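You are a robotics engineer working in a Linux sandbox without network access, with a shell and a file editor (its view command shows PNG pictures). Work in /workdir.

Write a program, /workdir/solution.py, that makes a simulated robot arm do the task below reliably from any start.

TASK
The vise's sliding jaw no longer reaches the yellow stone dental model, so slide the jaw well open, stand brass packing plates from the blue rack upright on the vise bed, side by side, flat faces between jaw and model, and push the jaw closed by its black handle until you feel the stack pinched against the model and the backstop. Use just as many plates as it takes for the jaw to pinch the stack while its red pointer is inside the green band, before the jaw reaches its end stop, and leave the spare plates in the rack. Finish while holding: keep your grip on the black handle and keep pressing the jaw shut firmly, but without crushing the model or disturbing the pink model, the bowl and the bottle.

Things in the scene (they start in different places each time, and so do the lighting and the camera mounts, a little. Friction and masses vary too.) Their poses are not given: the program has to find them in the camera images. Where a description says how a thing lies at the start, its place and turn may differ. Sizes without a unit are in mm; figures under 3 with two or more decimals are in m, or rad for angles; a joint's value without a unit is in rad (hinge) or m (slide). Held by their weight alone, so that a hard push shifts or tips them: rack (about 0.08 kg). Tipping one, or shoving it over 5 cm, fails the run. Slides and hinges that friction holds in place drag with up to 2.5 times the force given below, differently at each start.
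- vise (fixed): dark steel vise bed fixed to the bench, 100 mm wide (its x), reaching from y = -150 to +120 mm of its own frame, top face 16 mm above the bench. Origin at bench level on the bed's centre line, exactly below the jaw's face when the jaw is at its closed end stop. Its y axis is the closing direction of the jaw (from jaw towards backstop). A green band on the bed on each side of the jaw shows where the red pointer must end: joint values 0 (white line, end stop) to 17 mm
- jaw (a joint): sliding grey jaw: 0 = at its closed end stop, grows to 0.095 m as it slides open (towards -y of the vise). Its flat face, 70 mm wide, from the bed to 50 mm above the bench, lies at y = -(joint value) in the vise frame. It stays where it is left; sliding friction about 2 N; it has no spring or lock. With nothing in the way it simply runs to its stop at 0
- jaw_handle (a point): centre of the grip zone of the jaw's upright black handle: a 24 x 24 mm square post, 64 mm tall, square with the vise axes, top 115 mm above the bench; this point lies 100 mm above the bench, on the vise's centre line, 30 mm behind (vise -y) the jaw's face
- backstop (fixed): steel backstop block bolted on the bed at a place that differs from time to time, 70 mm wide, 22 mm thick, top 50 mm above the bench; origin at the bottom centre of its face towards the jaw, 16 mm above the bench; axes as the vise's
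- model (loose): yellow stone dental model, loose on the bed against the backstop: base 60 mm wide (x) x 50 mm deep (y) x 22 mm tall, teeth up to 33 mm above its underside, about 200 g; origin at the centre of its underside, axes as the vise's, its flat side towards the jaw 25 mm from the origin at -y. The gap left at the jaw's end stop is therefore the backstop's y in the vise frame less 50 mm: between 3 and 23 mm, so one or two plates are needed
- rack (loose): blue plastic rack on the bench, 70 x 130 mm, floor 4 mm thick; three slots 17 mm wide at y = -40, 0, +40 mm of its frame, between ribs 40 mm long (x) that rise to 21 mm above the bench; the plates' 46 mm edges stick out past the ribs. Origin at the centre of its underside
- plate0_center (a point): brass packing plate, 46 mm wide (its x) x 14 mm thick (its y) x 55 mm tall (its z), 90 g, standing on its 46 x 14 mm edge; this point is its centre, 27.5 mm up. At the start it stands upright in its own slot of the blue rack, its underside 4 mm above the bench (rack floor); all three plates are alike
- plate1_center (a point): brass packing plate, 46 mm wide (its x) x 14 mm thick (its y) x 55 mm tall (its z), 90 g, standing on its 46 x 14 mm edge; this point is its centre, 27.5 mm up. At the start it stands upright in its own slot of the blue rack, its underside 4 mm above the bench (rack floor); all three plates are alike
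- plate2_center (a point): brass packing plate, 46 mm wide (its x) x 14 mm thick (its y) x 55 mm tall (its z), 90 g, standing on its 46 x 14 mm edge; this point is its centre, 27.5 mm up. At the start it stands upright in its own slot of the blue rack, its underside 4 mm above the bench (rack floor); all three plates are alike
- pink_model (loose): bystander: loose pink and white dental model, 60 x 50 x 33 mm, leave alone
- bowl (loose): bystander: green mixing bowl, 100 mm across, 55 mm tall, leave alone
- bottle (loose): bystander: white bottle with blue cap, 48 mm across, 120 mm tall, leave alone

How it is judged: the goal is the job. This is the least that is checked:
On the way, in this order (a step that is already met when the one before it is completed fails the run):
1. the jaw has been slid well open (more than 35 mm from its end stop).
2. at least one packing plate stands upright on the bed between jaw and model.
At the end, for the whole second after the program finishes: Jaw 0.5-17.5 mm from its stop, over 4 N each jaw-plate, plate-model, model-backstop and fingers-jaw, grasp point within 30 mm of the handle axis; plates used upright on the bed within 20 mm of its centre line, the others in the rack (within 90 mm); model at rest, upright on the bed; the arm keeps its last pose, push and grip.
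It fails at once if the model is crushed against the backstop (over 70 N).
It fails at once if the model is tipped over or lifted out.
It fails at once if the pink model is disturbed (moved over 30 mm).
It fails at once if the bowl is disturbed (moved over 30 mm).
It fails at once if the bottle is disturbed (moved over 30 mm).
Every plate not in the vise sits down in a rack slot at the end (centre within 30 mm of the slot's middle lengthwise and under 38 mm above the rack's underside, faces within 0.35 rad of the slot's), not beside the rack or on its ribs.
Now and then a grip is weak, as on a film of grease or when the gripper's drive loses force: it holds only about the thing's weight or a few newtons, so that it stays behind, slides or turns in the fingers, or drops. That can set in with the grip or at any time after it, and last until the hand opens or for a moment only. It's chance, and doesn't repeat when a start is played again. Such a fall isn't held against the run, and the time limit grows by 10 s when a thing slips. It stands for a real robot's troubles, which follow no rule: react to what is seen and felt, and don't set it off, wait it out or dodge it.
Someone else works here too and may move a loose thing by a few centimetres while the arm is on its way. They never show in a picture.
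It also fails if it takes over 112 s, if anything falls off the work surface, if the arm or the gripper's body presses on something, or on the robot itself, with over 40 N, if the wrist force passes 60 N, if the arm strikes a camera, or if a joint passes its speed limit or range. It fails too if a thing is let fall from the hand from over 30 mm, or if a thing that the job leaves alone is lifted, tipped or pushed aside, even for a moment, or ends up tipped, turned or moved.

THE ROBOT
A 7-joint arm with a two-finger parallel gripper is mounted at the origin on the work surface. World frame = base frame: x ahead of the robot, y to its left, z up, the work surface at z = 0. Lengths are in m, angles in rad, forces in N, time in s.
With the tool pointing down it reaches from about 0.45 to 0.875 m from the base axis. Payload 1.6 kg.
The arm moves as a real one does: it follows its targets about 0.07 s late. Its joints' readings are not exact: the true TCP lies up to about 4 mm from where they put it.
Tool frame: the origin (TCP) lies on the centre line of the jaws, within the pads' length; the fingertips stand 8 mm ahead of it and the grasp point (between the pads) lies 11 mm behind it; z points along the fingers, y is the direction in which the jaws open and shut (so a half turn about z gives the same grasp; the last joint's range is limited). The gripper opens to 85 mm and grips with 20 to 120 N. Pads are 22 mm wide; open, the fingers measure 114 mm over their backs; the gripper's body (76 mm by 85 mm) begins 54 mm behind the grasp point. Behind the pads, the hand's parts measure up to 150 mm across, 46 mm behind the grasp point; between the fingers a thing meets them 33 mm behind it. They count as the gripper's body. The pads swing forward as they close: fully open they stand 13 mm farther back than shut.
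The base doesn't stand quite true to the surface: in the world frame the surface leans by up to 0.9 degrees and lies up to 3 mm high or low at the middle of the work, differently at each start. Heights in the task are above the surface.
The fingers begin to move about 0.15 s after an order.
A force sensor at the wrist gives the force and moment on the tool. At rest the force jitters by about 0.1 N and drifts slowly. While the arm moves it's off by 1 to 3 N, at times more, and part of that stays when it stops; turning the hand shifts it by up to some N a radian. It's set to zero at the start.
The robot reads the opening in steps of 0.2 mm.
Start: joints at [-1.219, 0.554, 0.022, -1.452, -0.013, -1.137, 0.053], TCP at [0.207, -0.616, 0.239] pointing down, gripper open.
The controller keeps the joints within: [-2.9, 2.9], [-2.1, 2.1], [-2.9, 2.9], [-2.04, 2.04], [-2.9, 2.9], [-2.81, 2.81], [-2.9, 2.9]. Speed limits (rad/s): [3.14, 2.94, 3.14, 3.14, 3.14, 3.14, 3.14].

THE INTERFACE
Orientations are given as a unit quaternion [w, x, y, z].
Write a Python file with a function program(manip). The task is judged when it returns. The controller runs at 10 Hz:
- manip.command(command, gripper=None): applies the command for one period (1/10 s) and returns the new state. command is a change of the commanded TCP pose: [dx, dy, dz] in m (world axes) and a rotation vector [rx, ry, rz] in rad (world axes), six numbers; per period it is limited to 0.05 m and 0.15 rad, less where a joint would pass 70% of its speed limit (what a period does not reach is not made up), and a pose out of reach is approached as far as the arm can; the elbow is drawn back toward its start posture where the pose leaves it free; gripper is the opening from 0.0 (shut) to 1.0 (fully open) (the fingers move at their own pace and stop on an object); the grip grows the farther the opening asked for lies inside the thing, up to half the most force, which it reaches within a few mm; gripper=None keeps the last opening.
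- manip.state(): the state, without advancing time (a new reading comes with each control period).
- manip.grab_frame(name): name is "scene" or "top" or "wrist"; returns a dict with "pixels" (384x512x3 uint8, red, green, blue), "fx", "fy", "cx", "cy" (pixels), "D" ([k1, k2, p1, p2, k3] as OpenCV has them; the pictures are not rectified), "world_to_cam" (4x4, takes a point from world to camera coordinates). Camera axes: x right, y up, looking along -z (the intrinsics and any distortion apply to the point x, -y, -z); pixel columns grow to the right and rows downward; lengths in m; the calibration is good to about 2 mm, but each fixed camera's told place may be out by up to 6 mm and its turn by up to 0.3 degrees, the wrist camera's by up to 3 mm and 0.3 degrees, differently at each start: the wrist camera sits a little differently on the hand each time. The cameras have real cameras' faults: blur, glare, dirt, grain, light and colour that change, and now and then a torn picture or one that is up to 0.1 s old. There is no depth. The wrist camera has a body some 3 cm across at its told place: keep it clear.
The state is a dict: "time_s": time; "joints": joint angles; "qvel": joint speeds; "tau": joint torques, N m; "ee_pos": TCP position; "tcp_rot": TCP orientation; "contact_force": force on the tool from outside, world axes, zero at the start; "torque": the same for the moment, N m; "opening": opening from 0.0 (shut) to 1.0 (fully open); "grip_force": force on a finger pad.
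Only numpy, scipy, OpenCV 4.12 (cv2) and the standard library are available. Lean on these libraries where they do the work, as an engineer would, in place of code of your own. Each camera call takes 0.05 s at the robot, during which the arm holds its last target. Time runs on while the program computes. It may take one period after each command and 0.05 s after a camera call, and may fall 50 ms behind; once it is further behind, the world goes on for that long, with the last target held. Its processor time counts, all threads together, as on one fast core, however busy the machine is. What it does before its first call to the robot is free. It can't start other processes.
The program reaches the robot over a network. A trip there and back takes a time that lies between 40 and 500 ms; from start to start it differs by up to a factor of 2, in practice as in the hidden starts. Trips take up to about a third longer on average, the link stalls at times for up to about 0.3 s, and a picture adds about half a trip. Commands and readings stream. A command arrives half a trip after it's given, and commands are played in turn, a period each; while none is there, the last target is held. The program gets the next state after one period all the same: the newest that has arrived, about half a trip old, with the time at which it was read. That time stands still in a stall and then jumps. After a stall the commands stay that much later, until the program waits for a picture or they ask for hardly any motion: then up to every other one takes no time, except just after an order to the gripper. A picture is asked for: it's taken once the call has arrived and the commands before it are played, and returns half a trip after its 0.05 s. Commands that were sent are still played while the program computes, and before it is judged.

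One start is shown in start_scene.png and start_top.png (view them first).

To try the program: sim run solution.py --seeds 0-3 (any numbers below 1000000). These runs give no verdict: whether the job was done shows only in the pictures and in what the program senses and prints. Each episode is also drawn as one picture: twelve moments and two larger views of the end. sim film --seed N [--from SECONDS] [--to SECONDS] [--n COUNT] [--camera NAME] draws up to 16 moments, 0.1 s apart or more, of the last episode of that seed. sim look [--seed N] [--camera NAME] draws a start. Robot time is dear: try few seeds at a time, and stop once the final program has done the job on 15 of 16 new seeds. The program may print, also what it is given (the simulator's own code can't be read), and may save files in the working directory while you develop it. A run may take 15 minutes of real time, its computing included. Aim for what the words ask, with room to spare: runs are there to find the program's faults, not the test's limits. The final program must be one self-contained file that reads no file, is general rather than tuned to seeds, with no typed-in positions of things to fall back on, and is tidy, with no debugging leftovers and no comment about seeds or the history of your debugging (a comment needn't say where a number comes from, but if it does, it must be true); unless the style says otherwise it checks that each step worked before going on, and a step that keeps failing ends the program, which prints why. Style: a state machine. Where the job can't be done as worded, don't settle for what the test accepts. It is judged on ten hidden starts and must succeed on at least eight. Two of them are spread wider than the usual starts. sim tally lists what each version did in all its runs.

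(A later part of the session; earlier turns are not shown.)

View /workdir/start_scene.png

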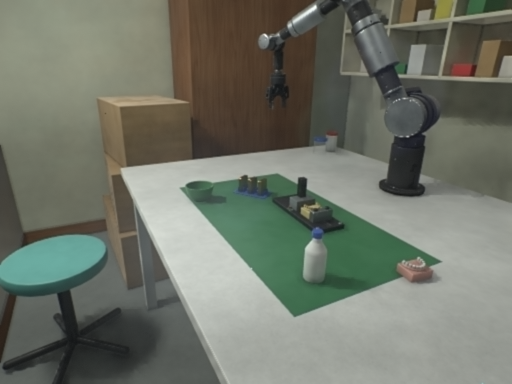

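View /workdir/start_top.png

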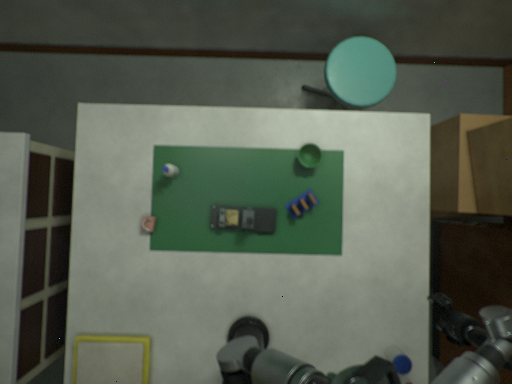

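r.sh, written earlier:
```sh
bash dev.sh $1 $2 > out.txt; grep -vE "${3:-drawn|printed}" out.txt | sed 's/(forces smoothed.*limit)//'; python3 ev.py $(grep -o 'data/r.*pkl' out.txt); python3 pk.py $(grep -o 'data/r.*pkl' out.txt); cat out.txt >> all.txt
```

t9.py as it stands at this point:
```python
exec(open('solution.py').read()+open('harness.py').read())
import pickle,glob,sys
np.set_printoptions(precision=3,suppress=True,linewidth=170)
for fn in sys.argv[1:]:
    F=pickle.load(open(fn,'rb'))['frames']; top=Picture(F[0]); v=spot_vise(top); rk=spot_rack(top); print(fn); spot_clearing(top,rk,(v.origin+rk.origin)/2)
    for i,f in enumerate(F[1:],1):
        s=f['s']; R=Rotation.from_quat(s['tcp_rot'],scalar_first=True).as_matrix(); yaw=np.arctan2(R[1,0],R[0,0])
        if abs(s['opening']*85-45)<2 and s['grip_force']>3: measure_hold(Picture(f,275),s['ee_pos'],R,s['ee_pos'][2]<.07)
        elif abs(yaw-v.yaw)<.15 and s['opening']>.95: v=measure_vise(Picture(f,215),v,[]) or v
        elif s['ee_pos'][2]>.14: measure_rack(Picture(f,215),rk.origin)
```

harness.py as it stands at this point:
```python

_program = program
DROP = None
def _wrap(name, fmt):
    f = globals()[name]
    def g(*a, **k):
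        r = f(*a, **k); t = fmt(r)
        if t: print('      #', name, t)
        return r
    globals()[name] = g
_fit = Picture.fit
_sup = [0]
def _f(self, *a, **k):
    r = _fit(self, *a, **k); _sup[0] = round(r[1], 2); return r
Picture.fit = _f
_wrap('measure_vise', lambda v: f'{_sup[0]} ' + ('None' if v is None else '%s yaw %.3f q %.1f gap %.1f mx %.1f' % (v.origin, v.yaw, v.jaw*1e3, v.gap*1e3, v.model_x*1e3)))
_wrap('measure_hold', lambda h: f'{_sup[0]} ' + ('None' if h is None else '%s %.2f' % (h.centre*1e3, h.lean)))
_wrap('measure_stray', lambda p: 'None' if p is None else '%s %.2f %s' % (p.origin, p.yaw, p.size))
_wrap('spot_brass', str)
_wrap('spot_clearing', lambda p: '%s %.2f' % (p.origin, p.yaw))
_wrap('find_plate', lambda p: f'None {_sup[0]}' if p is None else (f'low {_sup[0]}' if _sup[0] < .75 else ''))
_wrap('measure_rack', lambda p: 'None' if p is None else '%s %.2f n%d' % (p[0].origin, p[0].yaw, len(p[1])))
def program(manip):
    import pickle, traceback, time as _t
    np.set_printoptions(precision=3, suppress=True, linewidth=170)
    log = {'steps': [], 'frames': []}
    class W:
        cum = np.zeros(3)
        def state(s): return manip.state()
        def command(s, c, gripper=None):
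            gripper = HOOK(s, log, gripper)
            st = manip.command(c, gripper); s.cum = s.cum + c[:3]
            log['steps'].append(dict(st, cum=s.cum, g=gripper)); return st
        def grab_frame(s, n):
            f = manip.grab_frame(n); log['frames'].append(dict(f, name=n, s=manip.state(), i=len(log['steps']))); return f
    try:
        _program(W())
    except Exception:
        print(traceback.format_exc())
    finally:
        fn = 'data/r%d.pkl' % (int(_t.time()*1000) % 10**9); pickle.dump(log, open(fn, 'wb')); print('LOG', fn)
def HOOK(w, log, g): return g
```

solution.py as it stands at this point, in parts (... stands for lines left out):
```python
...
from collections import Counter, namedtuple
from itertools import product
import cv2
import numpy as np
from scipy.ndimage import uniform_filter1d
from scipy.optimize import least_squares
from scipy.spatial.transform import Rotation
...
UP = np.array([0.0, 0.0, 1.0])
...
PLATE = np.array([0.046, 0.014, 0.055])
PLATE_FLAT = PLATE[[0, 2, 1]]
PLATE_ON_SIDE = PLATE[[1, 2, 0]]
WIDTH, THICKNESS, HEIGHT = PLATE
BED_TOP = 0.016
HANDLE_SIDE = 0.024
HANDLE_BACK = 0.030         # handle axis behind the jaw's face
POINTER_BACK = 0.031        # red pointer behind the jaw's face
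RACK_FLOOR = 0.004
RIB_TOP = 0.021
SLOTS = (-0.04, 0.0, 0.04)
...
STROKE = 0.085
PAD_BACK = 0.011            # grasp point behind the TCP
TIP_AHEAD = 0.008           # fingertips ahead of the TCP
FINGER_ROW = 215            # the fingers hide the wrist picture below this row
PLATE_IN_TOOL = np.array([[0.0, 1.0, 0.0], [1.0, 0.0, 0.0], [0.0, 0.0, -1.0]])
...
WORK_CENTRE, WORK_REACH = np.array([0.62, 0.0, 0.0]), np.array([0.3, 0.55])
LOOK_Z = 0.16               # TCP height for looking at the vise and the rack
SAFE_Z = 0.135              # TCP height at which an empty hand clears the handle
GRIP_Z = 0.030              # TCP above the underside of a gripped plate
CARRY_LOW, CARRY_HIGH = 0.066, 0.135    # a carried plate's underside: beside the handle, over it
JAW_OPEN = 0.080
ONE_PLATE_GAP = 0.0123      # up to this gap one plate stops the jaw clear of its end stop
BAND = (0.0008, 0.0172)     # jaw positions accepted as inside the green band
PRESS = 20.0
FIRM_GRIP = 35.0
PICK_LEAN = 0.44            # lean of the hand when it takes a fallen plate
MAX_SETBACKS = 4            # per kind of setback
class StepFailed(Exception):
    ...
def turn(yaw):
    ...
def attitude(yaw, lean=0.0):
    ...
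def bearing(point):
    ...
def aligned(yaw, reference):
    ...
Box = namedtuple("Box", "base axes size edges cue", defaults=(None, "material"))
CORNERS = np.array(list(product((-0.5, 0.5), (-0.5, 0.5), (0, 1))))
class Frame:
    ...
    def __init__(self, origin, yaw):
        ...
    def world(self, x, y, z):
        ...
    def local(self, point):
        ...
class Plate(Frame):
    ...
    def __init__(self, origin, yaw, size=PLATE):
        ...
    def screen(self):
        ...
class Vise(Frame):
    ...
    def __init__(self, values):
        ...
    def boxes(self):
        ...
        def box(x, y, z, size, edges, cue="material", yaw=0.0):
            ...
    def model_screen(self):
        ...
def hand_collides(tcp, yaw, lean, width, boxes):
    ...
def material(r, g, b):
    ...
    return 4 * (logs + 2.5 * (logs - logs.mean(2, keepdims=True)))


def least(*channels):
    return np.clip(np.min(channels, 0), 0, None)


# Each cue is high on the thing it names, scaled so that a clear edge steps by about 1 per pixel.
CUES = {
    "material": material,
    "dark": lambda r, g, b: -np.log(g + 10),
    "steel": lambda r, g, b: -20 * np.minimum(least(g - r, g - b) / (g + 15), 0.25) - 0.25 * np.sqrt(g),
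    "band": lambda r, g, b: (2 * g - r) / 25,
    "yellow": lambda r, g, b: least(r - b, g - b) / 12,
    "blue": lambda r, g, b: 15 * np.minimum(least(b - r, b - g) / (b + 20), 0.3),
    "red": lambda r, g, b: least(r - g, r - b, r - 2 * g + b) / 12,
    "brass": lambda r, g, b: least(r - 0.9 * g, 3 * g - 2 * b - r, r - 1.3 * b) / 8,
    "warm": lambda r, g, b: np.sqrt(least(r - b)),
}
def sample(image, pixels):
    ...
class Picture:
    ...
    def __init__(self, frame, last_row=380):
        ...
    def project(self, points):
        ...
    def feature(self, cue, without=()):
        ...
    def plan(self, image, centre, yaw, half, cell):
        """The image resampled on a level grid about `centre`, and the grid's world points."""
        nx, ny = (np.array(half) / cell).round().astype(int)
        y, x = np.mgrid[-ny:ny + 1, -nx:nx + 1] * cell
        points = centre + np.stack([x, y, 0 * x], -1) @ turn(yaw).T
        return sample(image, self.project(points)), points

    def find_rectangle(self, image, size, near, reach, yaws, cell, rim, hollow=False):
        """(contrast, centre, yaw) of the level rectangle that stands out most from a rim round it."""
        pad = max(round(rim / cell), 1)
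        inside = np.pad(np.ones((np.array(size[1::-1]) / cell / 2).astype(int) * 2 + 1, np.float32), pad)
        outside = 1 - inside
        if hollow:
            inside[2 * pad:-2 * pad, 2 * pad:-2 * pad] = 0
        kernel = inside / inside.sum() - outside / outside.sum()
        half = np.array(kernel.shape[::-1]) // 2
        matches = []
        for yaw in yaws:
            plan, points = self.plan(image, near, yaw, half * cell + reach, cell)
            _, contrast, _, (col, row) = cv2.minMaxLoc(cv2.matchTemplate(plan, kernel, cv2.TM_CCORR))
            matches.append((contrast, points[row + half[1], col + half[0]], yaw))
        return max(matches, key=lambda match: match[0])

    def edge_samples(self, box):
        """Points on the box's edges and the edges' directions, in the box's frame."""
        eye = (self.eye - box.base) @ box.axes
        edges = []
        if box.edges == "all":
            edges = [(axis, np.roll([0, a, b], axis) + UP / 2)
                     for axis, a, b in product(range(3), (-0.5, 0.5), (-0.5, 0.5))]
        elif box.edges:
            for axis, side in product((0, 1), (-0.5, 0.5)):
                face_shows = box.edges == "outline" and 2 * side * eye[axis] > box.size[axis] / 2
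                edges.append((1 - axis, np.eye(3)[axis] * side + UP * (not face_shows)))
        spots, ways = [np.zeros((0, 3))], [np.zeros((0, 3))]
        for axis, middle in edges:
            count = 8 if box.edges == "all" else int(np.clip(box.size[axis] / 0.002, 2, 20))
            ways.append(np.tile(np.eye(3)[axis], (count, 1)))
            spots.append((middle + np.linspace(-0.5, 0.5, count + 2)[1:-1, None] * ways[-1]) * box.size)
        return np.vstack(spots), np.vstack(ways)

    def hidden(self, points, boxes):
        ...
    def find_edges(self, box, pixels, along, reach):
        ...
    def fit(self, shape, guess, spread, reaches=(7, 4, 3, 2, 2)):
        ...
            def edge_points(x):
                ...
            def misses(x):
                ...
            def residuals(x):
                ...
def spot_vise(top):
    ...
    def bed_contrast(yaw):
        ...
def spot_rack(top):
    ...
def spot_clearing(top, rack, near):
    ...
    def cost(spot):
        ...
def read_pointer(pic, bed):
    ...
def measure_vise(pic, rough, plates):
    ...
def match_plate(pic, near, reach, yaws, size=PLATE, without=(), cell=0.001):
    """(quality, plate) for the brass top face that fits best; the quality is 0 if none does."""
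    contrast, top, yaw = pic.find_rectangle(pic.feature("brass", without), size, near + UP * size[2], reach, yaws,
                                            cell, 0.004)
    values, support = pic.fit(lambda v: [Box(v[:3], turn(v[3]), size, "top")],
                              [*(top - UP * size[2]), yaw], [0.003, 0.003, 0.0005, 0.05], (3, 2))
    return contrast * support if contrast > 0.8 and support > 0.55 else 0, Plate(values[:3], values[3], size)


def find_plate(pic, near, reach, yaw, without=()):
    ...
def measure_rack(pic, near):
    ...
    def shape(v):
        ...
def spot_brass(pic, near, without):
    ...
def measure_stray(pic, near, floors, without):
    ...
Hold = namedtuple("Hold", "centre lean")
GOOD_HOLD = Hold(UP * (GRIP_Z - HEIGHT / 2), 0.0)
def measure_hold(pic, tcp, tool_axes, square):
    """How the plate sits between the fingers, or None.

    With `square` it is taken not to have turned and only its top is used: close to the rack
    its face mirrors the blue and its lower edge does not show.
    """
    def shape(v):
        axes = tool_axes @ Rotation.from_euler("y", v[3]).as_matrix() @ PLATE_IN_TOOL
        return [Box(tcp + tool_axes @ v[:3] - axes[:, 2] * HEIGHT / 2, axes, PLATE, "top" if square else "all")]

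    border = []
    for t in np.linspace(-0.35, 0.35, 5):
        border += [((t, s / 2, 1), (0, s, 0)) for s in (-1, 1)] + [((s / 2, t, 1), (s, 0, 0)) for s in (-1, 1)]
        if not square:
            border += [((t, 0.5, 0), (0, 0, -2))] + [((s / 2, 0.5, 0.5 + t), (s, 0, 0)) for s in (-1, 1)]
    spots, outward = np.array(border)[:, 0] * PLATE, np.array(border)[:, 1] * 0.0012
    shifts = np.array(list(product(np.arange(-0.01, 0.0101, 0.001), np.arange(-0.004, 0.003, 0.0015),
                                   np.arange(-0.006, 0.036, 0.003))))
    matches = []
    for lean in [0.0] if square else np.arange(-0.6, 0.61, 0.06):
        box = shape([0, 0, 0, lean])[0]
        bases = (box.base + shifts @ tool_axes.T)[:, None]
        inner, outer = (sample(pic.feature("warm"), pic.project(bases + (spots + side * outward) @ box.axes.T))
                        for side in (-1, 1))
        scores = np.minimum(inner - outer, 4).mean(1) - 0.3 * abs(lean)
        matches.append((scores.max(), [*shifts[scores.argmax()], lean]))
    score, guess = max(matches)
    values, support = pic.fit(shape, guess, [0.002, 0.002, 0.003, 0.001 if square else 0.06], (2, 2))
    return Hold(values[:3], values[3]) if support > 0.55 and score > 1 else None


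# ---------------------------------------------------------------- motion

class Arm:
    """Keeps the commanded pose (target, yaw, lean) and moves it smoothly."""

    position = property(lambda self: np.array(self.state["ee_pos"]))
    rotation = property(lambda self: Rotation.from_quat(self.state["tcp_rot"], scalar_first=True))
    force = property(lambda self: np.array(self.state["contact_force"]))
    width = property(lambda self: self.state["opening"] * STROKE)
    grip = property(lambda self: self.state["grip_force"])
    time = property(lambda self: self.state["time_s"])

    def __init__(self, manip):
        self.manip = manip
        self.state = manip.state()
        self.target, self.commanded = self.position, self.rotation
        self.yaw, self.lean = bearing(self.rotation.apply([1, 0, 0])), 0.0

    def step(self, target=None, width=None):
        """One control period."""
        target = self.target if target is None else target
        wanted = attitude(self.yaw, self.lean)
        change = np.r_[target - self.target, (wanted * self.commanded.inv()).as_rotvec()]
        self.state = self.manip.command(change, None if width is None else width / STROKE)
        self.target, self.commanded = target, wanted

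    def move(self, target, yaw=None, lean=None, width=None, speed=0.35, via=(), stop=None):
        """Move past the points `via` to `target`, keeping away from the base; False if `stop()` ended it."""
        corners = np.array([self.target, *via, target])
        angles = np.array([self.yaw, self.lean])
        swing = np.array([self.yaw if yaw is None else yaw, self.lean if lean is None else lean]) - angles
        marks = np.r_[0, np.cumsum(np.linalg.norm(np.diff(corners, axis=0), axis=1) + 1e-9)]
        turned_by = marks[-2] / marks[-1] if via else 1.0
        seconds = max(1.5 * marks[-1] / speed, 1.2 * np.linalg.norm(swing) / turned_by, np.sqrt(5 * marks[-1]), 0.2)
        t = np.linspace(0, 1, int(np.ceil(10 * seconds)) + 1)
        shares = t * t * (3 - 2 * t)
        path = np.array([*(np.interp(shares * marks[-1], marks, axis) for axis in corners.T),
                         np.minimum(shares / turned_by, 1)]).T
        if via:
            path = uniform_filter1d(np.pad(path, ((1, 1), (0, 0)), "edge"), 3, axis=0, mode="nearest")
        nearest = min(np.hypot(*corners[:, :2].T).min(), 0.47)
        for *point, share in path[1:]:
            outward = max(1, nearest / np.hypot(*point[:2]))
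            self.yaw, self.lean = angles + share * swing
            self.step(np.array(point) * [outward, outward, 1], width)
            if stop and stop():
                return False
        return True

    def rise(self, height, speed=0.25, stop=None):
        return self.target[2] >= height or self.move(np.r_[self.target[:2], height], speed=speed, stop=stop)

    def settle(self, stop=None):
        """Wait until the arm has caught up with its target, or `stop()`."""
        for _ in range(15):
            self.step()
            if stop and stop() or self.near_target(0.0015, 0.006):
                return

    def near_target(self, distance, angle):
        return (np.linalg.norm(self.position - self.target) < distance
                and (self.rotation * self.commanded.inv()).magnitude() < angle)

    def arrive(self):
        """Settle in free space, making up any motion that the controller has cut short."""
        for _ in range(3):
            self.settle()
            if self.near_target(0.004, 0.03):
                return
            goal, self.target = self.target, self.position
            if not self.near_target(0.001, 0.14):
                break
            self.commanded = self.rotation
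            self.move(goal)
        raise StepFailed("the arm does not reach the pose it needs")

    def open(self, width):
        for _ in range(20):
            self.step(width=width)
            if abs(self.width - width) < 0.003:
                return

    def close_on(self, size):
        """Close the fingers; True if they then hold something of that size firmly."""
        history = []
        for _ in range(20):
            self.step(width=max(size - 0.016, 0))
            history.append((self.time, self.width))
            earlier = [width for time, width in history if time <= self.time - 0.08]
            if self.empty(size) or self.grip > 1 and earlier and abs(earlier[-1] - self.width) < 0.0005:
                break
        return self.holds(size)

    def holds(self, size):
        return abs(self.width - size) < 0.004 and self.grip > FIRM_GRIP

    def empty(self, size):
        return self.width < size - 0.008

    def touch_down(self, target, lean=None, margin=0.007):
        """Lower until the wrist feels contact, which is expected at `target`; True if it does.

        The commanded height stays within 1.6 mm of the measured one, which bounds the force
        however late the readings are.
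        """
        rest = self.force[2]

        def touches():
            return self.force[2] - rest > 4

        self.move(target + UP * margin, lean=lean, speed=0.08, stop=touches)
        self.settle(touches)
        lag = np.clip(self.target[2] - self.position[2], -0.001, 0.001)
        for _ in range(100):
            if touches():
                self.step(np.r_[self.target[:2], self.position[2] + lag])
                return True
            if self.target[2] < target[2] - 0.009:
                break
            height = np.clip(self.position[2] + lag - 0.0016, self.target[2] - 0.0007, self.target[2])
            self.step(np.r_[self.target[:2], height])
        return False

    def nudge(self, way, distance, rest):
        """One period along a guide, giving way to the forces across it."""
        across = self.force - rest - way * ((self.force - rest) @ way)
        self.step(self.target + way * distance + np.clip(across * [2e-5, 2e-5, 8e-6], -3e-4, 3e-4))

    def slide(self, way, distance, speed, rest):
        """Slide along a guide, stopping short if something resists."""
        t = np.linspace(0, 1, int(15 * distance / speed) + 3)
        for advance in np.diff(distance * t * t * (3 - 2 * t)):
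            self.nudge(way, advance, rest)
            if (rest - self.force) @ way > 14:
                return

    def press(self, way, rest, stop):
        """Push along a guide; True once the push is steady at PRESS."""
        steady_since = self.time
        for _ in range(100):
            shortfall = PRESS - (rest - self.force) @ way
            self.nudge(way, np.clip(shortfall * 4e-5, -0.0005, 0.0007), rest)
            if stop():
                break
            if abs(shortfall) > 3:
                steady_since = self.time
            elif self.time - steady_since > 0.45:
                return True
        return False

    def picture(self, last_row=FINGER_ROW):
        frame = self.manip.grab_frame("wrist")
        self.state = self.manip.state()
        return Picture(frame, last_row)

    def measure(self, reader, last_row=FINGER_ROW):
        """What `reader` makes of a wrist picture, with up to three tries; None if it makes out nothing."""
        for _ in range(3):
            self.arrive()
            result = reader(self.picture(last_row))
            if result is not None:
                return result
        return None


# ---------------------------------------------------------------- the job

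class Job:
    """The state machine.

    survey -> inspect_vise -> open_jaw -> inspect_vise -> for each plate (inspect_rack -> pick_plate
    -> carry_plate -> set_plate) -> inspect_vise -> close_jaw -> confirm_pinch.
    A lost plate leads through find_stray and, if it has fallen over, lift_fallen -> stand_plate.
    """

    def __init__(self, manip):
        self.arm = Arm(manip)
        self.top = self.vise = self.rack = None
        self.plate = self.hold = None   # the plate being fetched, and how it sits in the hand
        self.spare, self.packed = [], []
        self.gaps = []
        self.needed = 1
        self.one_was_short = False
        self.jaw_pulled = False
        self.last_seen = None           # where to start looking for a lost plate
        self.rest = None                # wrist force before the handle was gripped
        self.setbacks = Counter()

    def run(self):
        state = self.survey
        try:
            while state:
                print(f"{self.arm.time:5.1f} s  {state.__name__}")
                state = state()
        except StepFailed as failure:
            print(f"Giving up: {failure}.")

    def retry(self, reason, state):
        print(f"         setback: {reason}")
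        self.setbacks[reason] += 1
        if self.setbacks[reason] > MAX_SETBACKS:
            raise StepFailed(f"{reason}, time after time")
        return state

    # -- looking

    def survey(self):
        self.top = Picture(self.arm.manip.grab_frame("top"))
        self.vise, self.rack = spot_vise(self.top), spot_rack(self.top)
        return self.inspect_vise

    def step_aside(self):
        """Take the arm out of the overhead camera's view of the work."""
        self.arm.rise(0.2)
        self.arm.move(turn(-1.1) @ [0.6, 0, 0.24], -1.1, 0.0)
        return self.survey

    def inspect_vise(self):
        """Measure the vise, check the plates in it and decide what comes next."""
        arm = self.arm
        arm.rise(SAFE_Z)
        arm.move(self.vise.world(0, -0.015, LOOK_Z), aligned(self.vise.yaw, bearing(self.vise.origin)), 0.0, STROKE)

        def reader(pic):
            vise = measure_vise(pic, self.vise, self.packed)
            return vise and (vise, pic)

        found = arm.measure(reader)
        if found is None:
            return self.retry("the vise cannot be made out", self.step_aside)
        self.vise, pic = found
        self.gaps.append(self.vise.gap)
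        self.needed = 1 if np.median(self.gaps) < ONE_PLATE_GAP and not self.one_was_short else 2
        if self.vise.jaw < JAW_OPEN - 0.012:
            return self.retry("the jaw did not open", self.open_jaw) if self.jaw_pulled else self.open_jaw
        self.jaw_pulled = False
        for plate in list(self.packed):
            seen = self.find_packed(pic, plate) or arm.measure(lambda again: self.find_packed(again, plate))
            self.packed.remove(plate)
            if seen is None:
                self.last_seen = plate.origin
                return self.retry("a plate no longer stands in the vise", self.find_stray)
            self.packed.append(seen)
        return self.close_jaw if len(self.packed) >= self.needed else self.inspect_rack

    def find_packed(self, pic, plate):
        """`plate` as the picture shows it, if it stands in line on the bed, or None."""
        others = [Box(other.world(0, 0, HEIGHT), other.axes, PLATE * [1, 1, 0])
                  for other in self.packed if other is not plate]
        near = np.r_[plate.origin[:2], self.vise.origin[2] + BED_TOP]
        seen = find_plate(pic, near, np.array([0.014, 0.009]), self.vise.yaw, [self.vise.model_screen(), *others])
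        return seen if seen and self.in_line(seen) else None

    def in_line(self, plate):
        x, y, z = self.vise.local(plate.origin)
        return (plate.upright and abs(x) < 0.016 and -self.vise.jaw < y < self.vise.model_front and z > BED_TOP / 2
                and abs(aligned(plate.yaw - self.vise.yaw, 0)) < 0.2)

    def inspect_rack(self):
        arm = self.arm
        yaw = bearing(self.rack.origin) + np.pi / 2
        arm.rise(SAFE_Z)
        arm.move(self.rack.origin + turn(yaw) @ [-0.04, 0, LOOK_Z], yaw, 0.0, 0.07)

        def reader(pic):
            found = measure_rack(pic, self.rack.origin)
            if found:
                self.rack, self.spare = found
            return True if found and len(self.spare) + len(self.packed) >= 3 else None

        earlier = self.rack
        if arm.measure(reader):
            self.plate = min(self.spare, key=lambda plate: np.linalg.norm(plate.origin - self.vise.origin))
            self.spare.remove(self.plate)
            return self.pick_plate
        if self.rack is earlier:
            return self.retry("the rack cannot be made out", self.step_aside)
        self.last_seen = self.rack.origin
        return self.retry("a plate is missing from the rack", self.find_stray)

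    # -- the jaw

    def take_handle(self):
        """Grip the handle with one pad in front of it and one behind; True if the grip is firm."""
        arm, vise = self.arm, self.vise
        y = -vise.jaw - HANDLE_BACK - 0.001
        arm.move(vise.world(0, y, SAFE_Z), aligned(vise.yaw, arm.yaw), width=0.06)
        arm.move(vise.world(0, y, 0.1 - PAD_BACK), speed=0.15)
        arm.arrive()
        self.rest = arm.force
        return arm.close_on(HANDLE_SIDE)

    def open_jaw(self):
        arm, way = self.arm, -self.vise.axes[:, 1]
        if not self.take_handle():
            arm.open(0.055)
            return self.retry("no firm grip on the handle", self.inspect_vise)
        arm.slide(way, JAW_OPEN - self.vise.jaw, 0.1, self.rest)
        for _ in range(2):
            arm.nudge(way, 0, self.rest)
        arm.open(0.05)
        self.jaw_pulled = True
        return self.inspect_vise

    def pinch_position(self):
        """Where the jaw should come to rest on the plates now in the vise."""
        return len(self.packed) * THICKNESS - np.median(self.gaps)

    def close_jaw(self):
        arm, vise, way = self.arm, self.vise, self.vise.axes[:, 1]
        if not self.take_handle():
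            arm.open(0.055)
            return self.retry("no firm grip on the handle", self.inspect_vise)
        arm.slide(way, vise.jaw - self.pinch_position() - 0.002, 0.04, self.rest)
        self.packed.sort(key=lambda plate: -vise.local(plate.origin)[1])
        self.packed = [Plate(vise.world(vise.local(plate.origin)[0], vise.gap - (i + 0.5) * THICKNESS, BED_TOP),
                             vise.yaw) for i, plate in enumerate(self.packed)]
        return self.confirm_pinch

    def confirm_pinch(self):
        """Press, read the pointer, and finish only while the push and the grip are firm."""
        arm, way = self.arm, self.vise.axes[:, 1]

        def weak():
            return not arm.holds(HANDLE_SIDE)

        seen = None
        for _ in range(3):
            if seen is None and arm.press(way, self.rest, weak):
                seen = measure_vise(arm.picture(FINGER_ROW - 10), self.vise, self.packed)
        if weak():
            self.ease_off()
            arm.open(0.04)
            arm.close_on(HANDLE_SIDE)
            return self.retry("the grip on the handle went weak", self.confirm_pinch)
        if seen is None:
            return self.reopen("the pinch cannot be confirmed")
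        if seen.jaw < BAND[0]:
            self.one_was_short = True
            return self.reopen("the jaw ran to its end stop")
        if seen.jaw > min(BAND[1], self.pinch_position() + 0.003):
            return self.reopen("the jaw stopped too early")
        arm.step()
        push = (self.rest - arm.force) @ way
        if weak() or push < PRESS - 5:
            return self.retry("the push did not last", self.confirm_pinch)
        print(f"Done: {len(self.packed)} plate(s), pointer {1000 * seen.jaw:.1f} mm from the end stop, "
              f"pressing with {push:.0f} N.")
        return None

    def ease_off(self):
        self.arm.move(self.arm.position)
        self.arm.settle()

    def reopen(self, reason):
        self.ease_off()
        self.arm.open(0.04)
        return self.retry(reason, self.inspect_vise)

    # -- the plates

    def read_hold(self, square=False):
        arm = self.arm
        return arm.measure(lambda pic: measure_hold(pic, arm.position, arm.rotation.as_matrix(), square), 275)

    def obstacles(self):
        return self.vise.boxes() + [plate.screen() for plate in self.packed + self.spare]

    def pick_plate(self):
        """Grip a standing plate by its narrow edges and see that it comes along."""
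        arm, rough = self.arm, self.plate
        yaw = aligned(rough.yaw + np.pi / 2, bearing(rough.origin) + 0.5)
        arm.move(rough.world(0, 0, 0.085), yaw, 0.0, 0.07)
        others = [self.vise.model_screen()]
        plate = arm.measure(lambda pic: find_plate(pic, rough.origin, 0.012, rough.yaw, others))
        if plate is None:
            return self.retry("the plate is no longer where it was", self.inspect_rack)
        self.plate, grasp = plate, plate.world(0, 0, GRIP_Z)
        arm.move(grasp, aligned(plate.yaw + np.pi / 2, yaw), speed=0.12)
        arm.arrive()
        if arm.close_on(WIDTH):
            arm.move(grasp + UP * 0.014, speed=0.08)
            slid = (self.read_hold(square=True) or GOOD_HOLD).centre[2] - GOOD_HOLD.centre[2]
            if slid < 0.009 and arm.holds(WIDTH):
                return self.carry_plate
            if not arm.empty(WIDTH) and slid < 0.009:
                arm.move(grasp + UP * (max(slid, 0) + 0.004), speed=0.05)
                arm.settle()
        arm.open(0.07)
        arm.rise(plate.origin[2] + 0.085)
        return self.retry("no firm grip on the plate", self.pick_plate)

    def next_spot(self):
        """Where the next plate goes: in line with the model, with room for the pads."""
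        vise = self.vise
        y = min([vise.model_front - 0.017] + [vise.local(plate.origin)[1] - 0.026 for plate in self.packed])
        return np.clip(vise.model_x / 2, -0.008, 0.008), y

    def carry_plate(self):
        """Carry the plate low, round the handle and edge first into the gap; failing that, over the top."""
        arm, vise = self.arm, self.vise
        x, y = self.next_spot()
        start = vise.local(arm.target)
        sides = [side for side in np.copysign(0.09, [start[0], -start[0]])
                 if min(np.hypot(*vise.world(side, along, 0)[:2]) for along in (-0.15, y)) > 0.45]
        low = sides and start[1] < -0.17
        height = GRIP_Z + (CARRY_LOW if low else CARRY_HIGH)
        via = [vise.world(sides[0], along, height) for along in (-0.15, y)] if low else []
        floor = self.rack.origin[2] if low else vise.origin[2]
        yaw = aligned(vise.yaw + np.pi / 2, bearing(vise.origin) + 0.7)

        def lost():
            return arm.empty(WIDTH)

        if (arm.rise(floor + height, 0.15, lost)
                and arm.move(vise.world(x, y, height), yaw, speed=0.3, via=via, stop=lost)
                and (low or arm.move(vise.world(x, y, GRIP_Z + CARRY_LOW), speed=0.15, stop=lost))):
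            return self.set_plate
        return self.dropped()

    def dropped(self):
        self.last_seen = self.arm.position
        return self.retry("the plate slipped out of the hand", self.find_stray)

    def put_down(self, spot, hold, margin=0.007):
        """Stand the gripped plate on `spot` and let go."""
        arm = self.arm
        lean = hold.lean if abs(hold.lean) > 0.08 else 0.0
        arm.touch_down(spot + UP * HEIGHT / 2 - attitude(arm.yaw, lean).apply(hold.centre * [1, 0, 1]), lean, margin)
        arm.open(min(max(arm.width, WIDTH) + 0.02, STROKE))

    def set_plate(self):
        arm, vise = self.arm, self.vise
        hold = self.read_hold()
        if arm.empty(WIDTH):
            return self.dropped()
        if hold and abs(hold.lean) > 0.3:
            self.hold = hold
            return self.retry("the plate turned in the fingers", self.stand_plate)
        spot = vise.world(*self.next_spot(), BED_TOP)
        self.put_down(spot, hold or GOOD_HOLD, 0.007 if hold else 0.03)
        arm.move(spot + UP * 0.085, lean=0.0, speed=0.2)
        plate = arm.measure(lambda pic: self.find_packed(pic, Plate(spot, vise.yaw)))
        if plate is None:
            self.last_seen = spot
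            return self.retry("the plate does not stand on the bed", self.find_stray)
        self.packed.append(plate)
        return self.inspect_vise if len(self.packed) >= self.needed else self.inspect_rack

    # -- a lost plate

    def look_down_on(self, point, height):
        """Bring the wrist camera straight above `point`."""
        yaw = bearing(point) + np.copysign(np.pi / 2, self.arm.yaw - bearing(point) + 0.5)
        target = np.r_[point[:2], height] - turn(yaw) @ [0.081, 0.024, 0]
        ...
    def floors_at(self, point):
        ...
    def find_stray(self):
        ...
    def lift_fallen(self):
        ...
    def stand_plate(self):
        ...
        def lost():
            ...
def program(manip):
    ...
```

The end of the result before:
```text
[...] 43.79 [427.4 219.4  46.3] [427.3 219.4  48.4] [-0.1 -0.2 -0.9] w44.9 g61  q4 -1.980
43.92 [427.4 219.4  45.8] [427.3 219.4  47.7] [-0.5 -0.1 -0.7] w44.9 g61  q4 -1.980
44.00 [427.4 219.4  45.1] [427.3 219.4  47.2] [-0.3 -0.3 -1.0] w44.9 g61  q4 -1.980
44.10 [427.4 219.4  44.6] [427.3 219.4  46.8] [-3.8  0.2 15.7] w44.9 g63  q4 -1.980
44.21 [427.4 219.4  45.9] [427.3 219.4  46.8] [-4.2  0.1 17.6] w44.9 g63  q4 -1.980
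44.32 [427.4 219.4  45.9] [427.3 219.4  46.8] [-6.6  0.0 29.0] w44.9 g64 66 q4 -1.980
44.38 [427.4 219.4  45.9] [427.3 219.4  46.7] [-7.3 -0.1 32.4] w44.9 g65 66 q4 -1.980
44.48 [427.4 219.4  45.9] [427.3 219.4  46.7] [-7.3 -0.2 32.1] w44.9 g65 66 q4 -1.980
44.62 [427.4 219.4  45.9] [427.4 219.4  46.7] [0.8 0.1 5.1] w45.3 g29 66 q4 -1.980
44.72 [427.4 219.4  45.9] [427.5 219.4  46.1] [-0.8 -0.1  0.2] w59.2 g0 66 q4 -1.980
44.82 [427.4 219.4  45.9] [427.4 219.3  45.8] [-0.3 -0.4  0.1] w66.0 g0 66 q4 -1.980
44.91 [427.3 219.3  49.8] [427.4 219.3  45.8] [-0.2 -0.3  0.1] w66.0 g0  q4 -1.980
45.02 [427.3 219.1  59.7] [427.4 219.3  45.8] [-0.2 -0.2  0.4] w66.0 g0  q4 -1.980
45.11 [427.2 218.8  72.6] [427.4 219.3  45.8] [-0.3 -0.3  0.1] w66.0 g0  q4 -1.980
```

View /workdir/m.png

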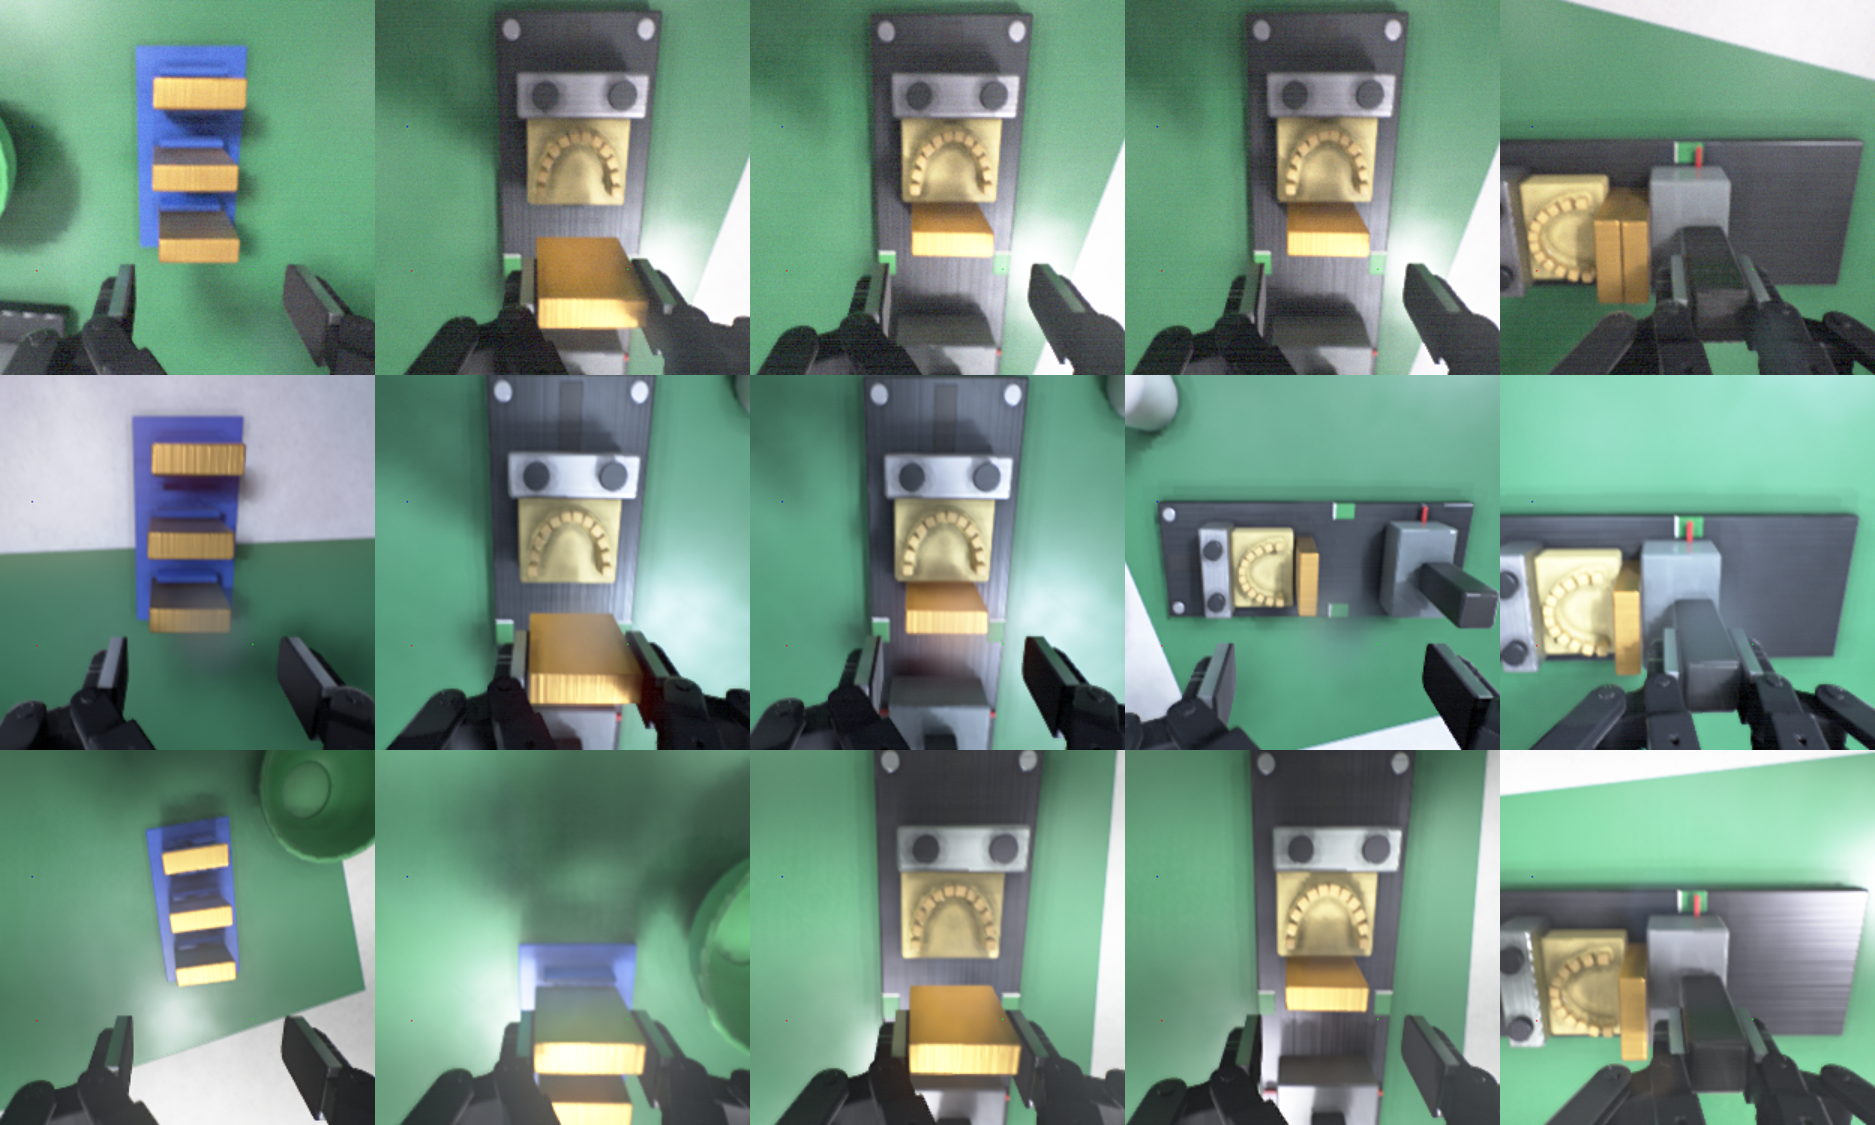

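```bash
cd /workdir; python3 - <<'E'
s=open('solution.py').read()
a=s.index("    def find_rectangle"); b=s.index("    def edge_samples")
s=s[:a]+'''    def find_rectangle(self, image, size, near, reach, yaws, cell, rim, hollow=False, tall=False):
        """(contrast, centre, yaw) of the level rectangle that stands out most from a rim round it.

        Of a `hollow` one only the border counts. A `tall` one has no rim where its sides show.
        """
        pad = max(round(rim / cell), 1)
        filled = np.pad(np.ones((np.array(size[1::-1]) / cell / 2).astype(int) * 2 + 1, np.float32), pad)
        inside, half = filled.copy(), np.array(filled.shape[::-1]) // 2
        if hollow:
            inside[2 * pad:-2 * pad, 2 * pad:-2 * pad] = 0
        matches = []
        for yaw in yaws:
            outside = 1 - filled
            for eye, length, lines in zip((self.eye - near) @ turn(yaw), size, (outside.T, outside)):
                if tall and abs(eye) > length / 2 + 0.02:
                    lines[slice(-pad, None) if eye > 0 else slice(pad)] = 0
            kernel = inside / inside.sum() - outside / outside.sum()
            plan, points = self.plan(image, near, yaw, half * cell + reach, cell)
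            _, contrast, _, (col, row) = cv2.minMaxLoc(cv2.matchTemplate(plan, kernel, cv2.TM_CCORR))
            matches.append((contrast, points[row + half[1], col + half[0]], yaw))
        return max(matches, key=lambda match: match[0])

'''+s[b:]
s=s.replace("cell, 0.004)\n    values","cell, 0.004, tall=True)\n    values")
s=s.replace('''    "brass": lambda r, g, b: least(r - 0.9 * g, 3 * g - 2 * b - r, r - 1.3 * b) / 8,''','''    "brass": brass,''')
s=s.replace('''# Each cue is high''','''def brass(r, g, b):
    """Orange, or yellow where the red channel is overexposed."""
    red = r + 1.5 * np.clip(r - 230, 0, None)
    return least(red - 0.9 * g, 3 * g - 2 * b - r, red - 1.3 * b) / 8


# Each cue is high''')
a=s.index("        arm.move(spot + UP * 0.085, lean=0.0"); b=s.index("    # -- a lost plate")
s=s[:a]+'''        arm.move(spot + UP * 0.085, lean=0.0, speed=0.2)
        self.packed.append(Plate(spot, vise.yaw))
        return self.inspect_vise

'''+s[b:]
s=s.replace("-> carry_plate -> set_plate) -> inspect_vise -> close_jaw","-> carry_plate -> set_plate -> inspect_vise) -> close_jaw")
s=s.replace("a plate no longer stands in the vise","a plate does not stand in the vise")
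s=s.replace("""        arm.move(spot + UP * 0.085, lean=0.0, speed=0.2)
""","""        arm.move(spot + UP * (SAFE_Z + 0.005 - BED_TOP), lean=0.0)
""")
open('solution.py','w').write(s)
h=open('harness.py').read()
h=h.replace("        _program(W())\n","""        w = W(); _program(w)
        S = [w.command(np.zeros(6)) for _ in range(16)]
        print('AFTER', np.array([S[i]['contact_force'] for i in (0, 7, 15)]).round().tolist(), round(min(s['grip_force'] for s in S)))
""")
open('harness.py','w').write(h)
E
cat > t10.py <<'E'
exec(open('solution.py').read())
import pickle,glob,sys,re
np.set_printoptions(precision=1,suppress=True,linewidth=170)
fr=Picture.find_rectangle; C=[]
def g(s,*a,**k):
    r=fr(s,*a,**k)
    if k.get('tall'): C.append(round(r[0],1))
    return r
Picture.find_rectangle=g
for fn in re.findall(r'data/r.*pkl',open('all.txt').read()):
    F=pickle.load(open(fn,'rb'))['frames']; top=Picture(F[0]); v=spot_vise(top); rk=spot_rack(top); print(fn,end=' ')
    for i,f in enumerate(F[1:],1):
        s=f['s']; R=Rotation.from_quat(s['tcp_rot'],scalar_first=True).as_matrix(); yaw=np.arctan2(R[1,0],R[0,0]); pic=Picture(f,215); C.clear()
        if abs(yaw-v.yaw)<.15 and s['opening']>.95:
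            v=measure_vise(pic,v,[]) or v
            if i>5:
                q,p=match_plate(pic,v.world(v.model_x/2,v.model_front-.017,.016),np.array([.014,.009]),v.yaw+np.array([-.08,0,.08]),without=[v.model_screen()]); print('P',C,round(q/C[0],2),v.local(p.origin)[:2]*1e3-[0,v.gap*1e3],end=' ')
        elif s['ee_pos'][2]>.14 and s['opening']>.7: r=measure_rack(pic,rk.origin); print(C,r and len(r[1]),end=' ')
    print()
E
python3 t10.py
cat > hookdrop.py <<'E'
import os
_cp = Job.carry_plate; _st = {'n': None, 'done': False}
def _carry(self):
    if not _st['done']: _st['n'] = 0; _st['done'] = True
    return _cp(self)
_carry.__name__ = 'carry_plate'; Job.carry_plate = _carry
def HOOK(w, log, g):
    if _st['n'] is not None:
        _st['n'] += 1
        if _st['n'] == WHEN: print('      FORCED DROP'); return 48.5 / 85
        if _st['n'] == WHEN + 3: return 30 / 85
    return g
E
(cat hookdrop.py; echo WHEN=18) > hk.py; bash r.sh 17 hk.py
```

```text
data/r22435302.pkl [5.0, 5.4, 5.4] 3 
data/r22435088.pkl [4.2, 4.9, 5.3] 3 P [4.9] 0.98 [  0.5 -16.7] 
data/r22436356.pkl [4.8, 4.8, 4.4] 3 [0.0, 5.0, 2.7] 2 seed 17: ran (95.78 s, 1.31 s of it while the program computed)
  peaks : {'wrist_N': 19.48, 'joint_speed': 0.64}
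      0.0 s  survey
      0.0 s  inspect_vise
          # measure_vise 0.86 [0.6   0.131 0.003] yaw -0.082 q 3.9 gap 10.4 mx 1.2
      4.3 s  open_jaw
      8.5 s  inspect_vise
          # measure_vise 0.89 [0.6   0.13  0.002] yaw -0.082 q 79.9 gap 10.3 mx 2.0
     10.5 s  inspect_rack
          # measure_rack [ 0.501 -0.269  0.   ] 0.02 n3
     12.8 s  pick_plate
          # measure_hold 0.96 [ 0.111 -2.411  3.943] -0.00
     16.9 s  carry_plate
          FORCED DROP
             setback: the plate slipped out of the hand
     19.3 s  find_stray
          # spot_brass [0.503 0.074 0.   ]
          # measure_stray [0.505 0.076 0.003] 2.04 [0.014 0.055 0.046]
     22.8 s  lift_fallen
     26.4 s  stand_plate
          # spot_clearing [ 0.551 -0.464  0.002] 0.87
     41.5 s  find_stray
          # spot_brass [ 0.551 -0.464  0.   ]
          # measure_stray [ 0.551 -0.463 -0.   ] 0.87 [0.046 0.014 0.055]
     47.7 s  pick_plate
          # find_plate None 0.52
          # find_plate None 0.54
          # find_plate None 0.54
             setback: the plate is no longer where it was
     49.9 s  inspect_rack
          # find_plate None 0.41
          # measure_rack [ 0.501 -0.269  0.   ] 0.02 n2
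          # find_plate None 0.41
          # measure_rack [ 0.501 -0.269  0.   ] 0.02 n2
          # find_plate None 0.37
          # measure_rack [ 0.501 -0.269  0.   ] 0.02 n2
             setback: a plate is missing from the rack
     54.0 s  find_stray
          # spot_brass [ 0.549 -0.429  0.   ]
          # measure_stray [ 0.551 -0.462 -0.   ] 0.86 [0.046 0.014 0.055]
     58.8 s  pick_plate
          # find_plate None 0.54
          # find_plate None 0.54
          # find_plate None 0.54
             setback: the plate is no longer where it was
     60.6 s  inspect_rack
          # find_plate None 0.39
          # measure_rack [ 0.501 -0.269  0.   ] 0.02 n2
          # find_plate None 0.44
          # measure_rack [ 0.501 -0.269  0.   ] 0.02 n2
          # find_plate None 0.37
          # measure_rack [ 0.501 -0.269  0.   ] 0.02 n2
             setback: a plate is missing from the rack
     64.7 s  find_stray
          # spot_brass [ 0.549 -0.429  0.   ]
          # measure_stray [ 0.551 -0.462 -0.   ] 0.86 [0.046 0.014 0.055]
     69.4 s  pick_plate
          # find_plate low 0.57
          # measure_hold 0.63 [-2.337 -2.215  6.19 ] 0.00
     72.7 s  carry_plate
     77.0 s  set_plate
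          # measure_hold 0.98 [-3.151 -2.552  7.342] -0.00
     82.8 s  inspect_vise
          # measure_vise 0.91 [0.599 0.13  0.003] yaw -0.082 q 79.9 gap 10.5 mx 2.1
     85.2 s  close_jaw
     90.5 s  confirm_pinch
          # measure_vise 0.8 [0.599 0.131 0.004] yaw -0.079 q 4.2 gap 10.3 mx 2.4
    Done: 1 plate(s), pointer 4.2 mm from the end stop, pressing with 20 N.
    AFTER [[-2.0, -19.0, 3.0], [-1.0, -19.0, 2.0], [-1.0, -19.0, 1.0]] 65
    LOG data/r224938389.pkl
1 run
data/r224938389.pkl []
data/r224938389.pkl ['8.1 [  8.   2. -16.]', '92.2 [ -2. -19.   4.]', '92.9 [ -2. -20.   3.]', '94.3 [ -1. -19.   1.]']
Traceback (most recent call last):
  File "/workdir/t10.py", line 17, in <module>
    q,p=match_plate(pic,v.world(v.model_x/2,v.model_front-.017,.016),np.array([.014,.009]),v.yaw+np.array([-.08,0,.08]),without=[v.model_screen()]); print('P',C,round(q/C[0],2),v.local(p.origin)[:2]*1e3-[0,v.gap*1e3],end=' ')
                                                                                                                                                                       ~^~~~~
ZeroDivisionError: float division by zero
```

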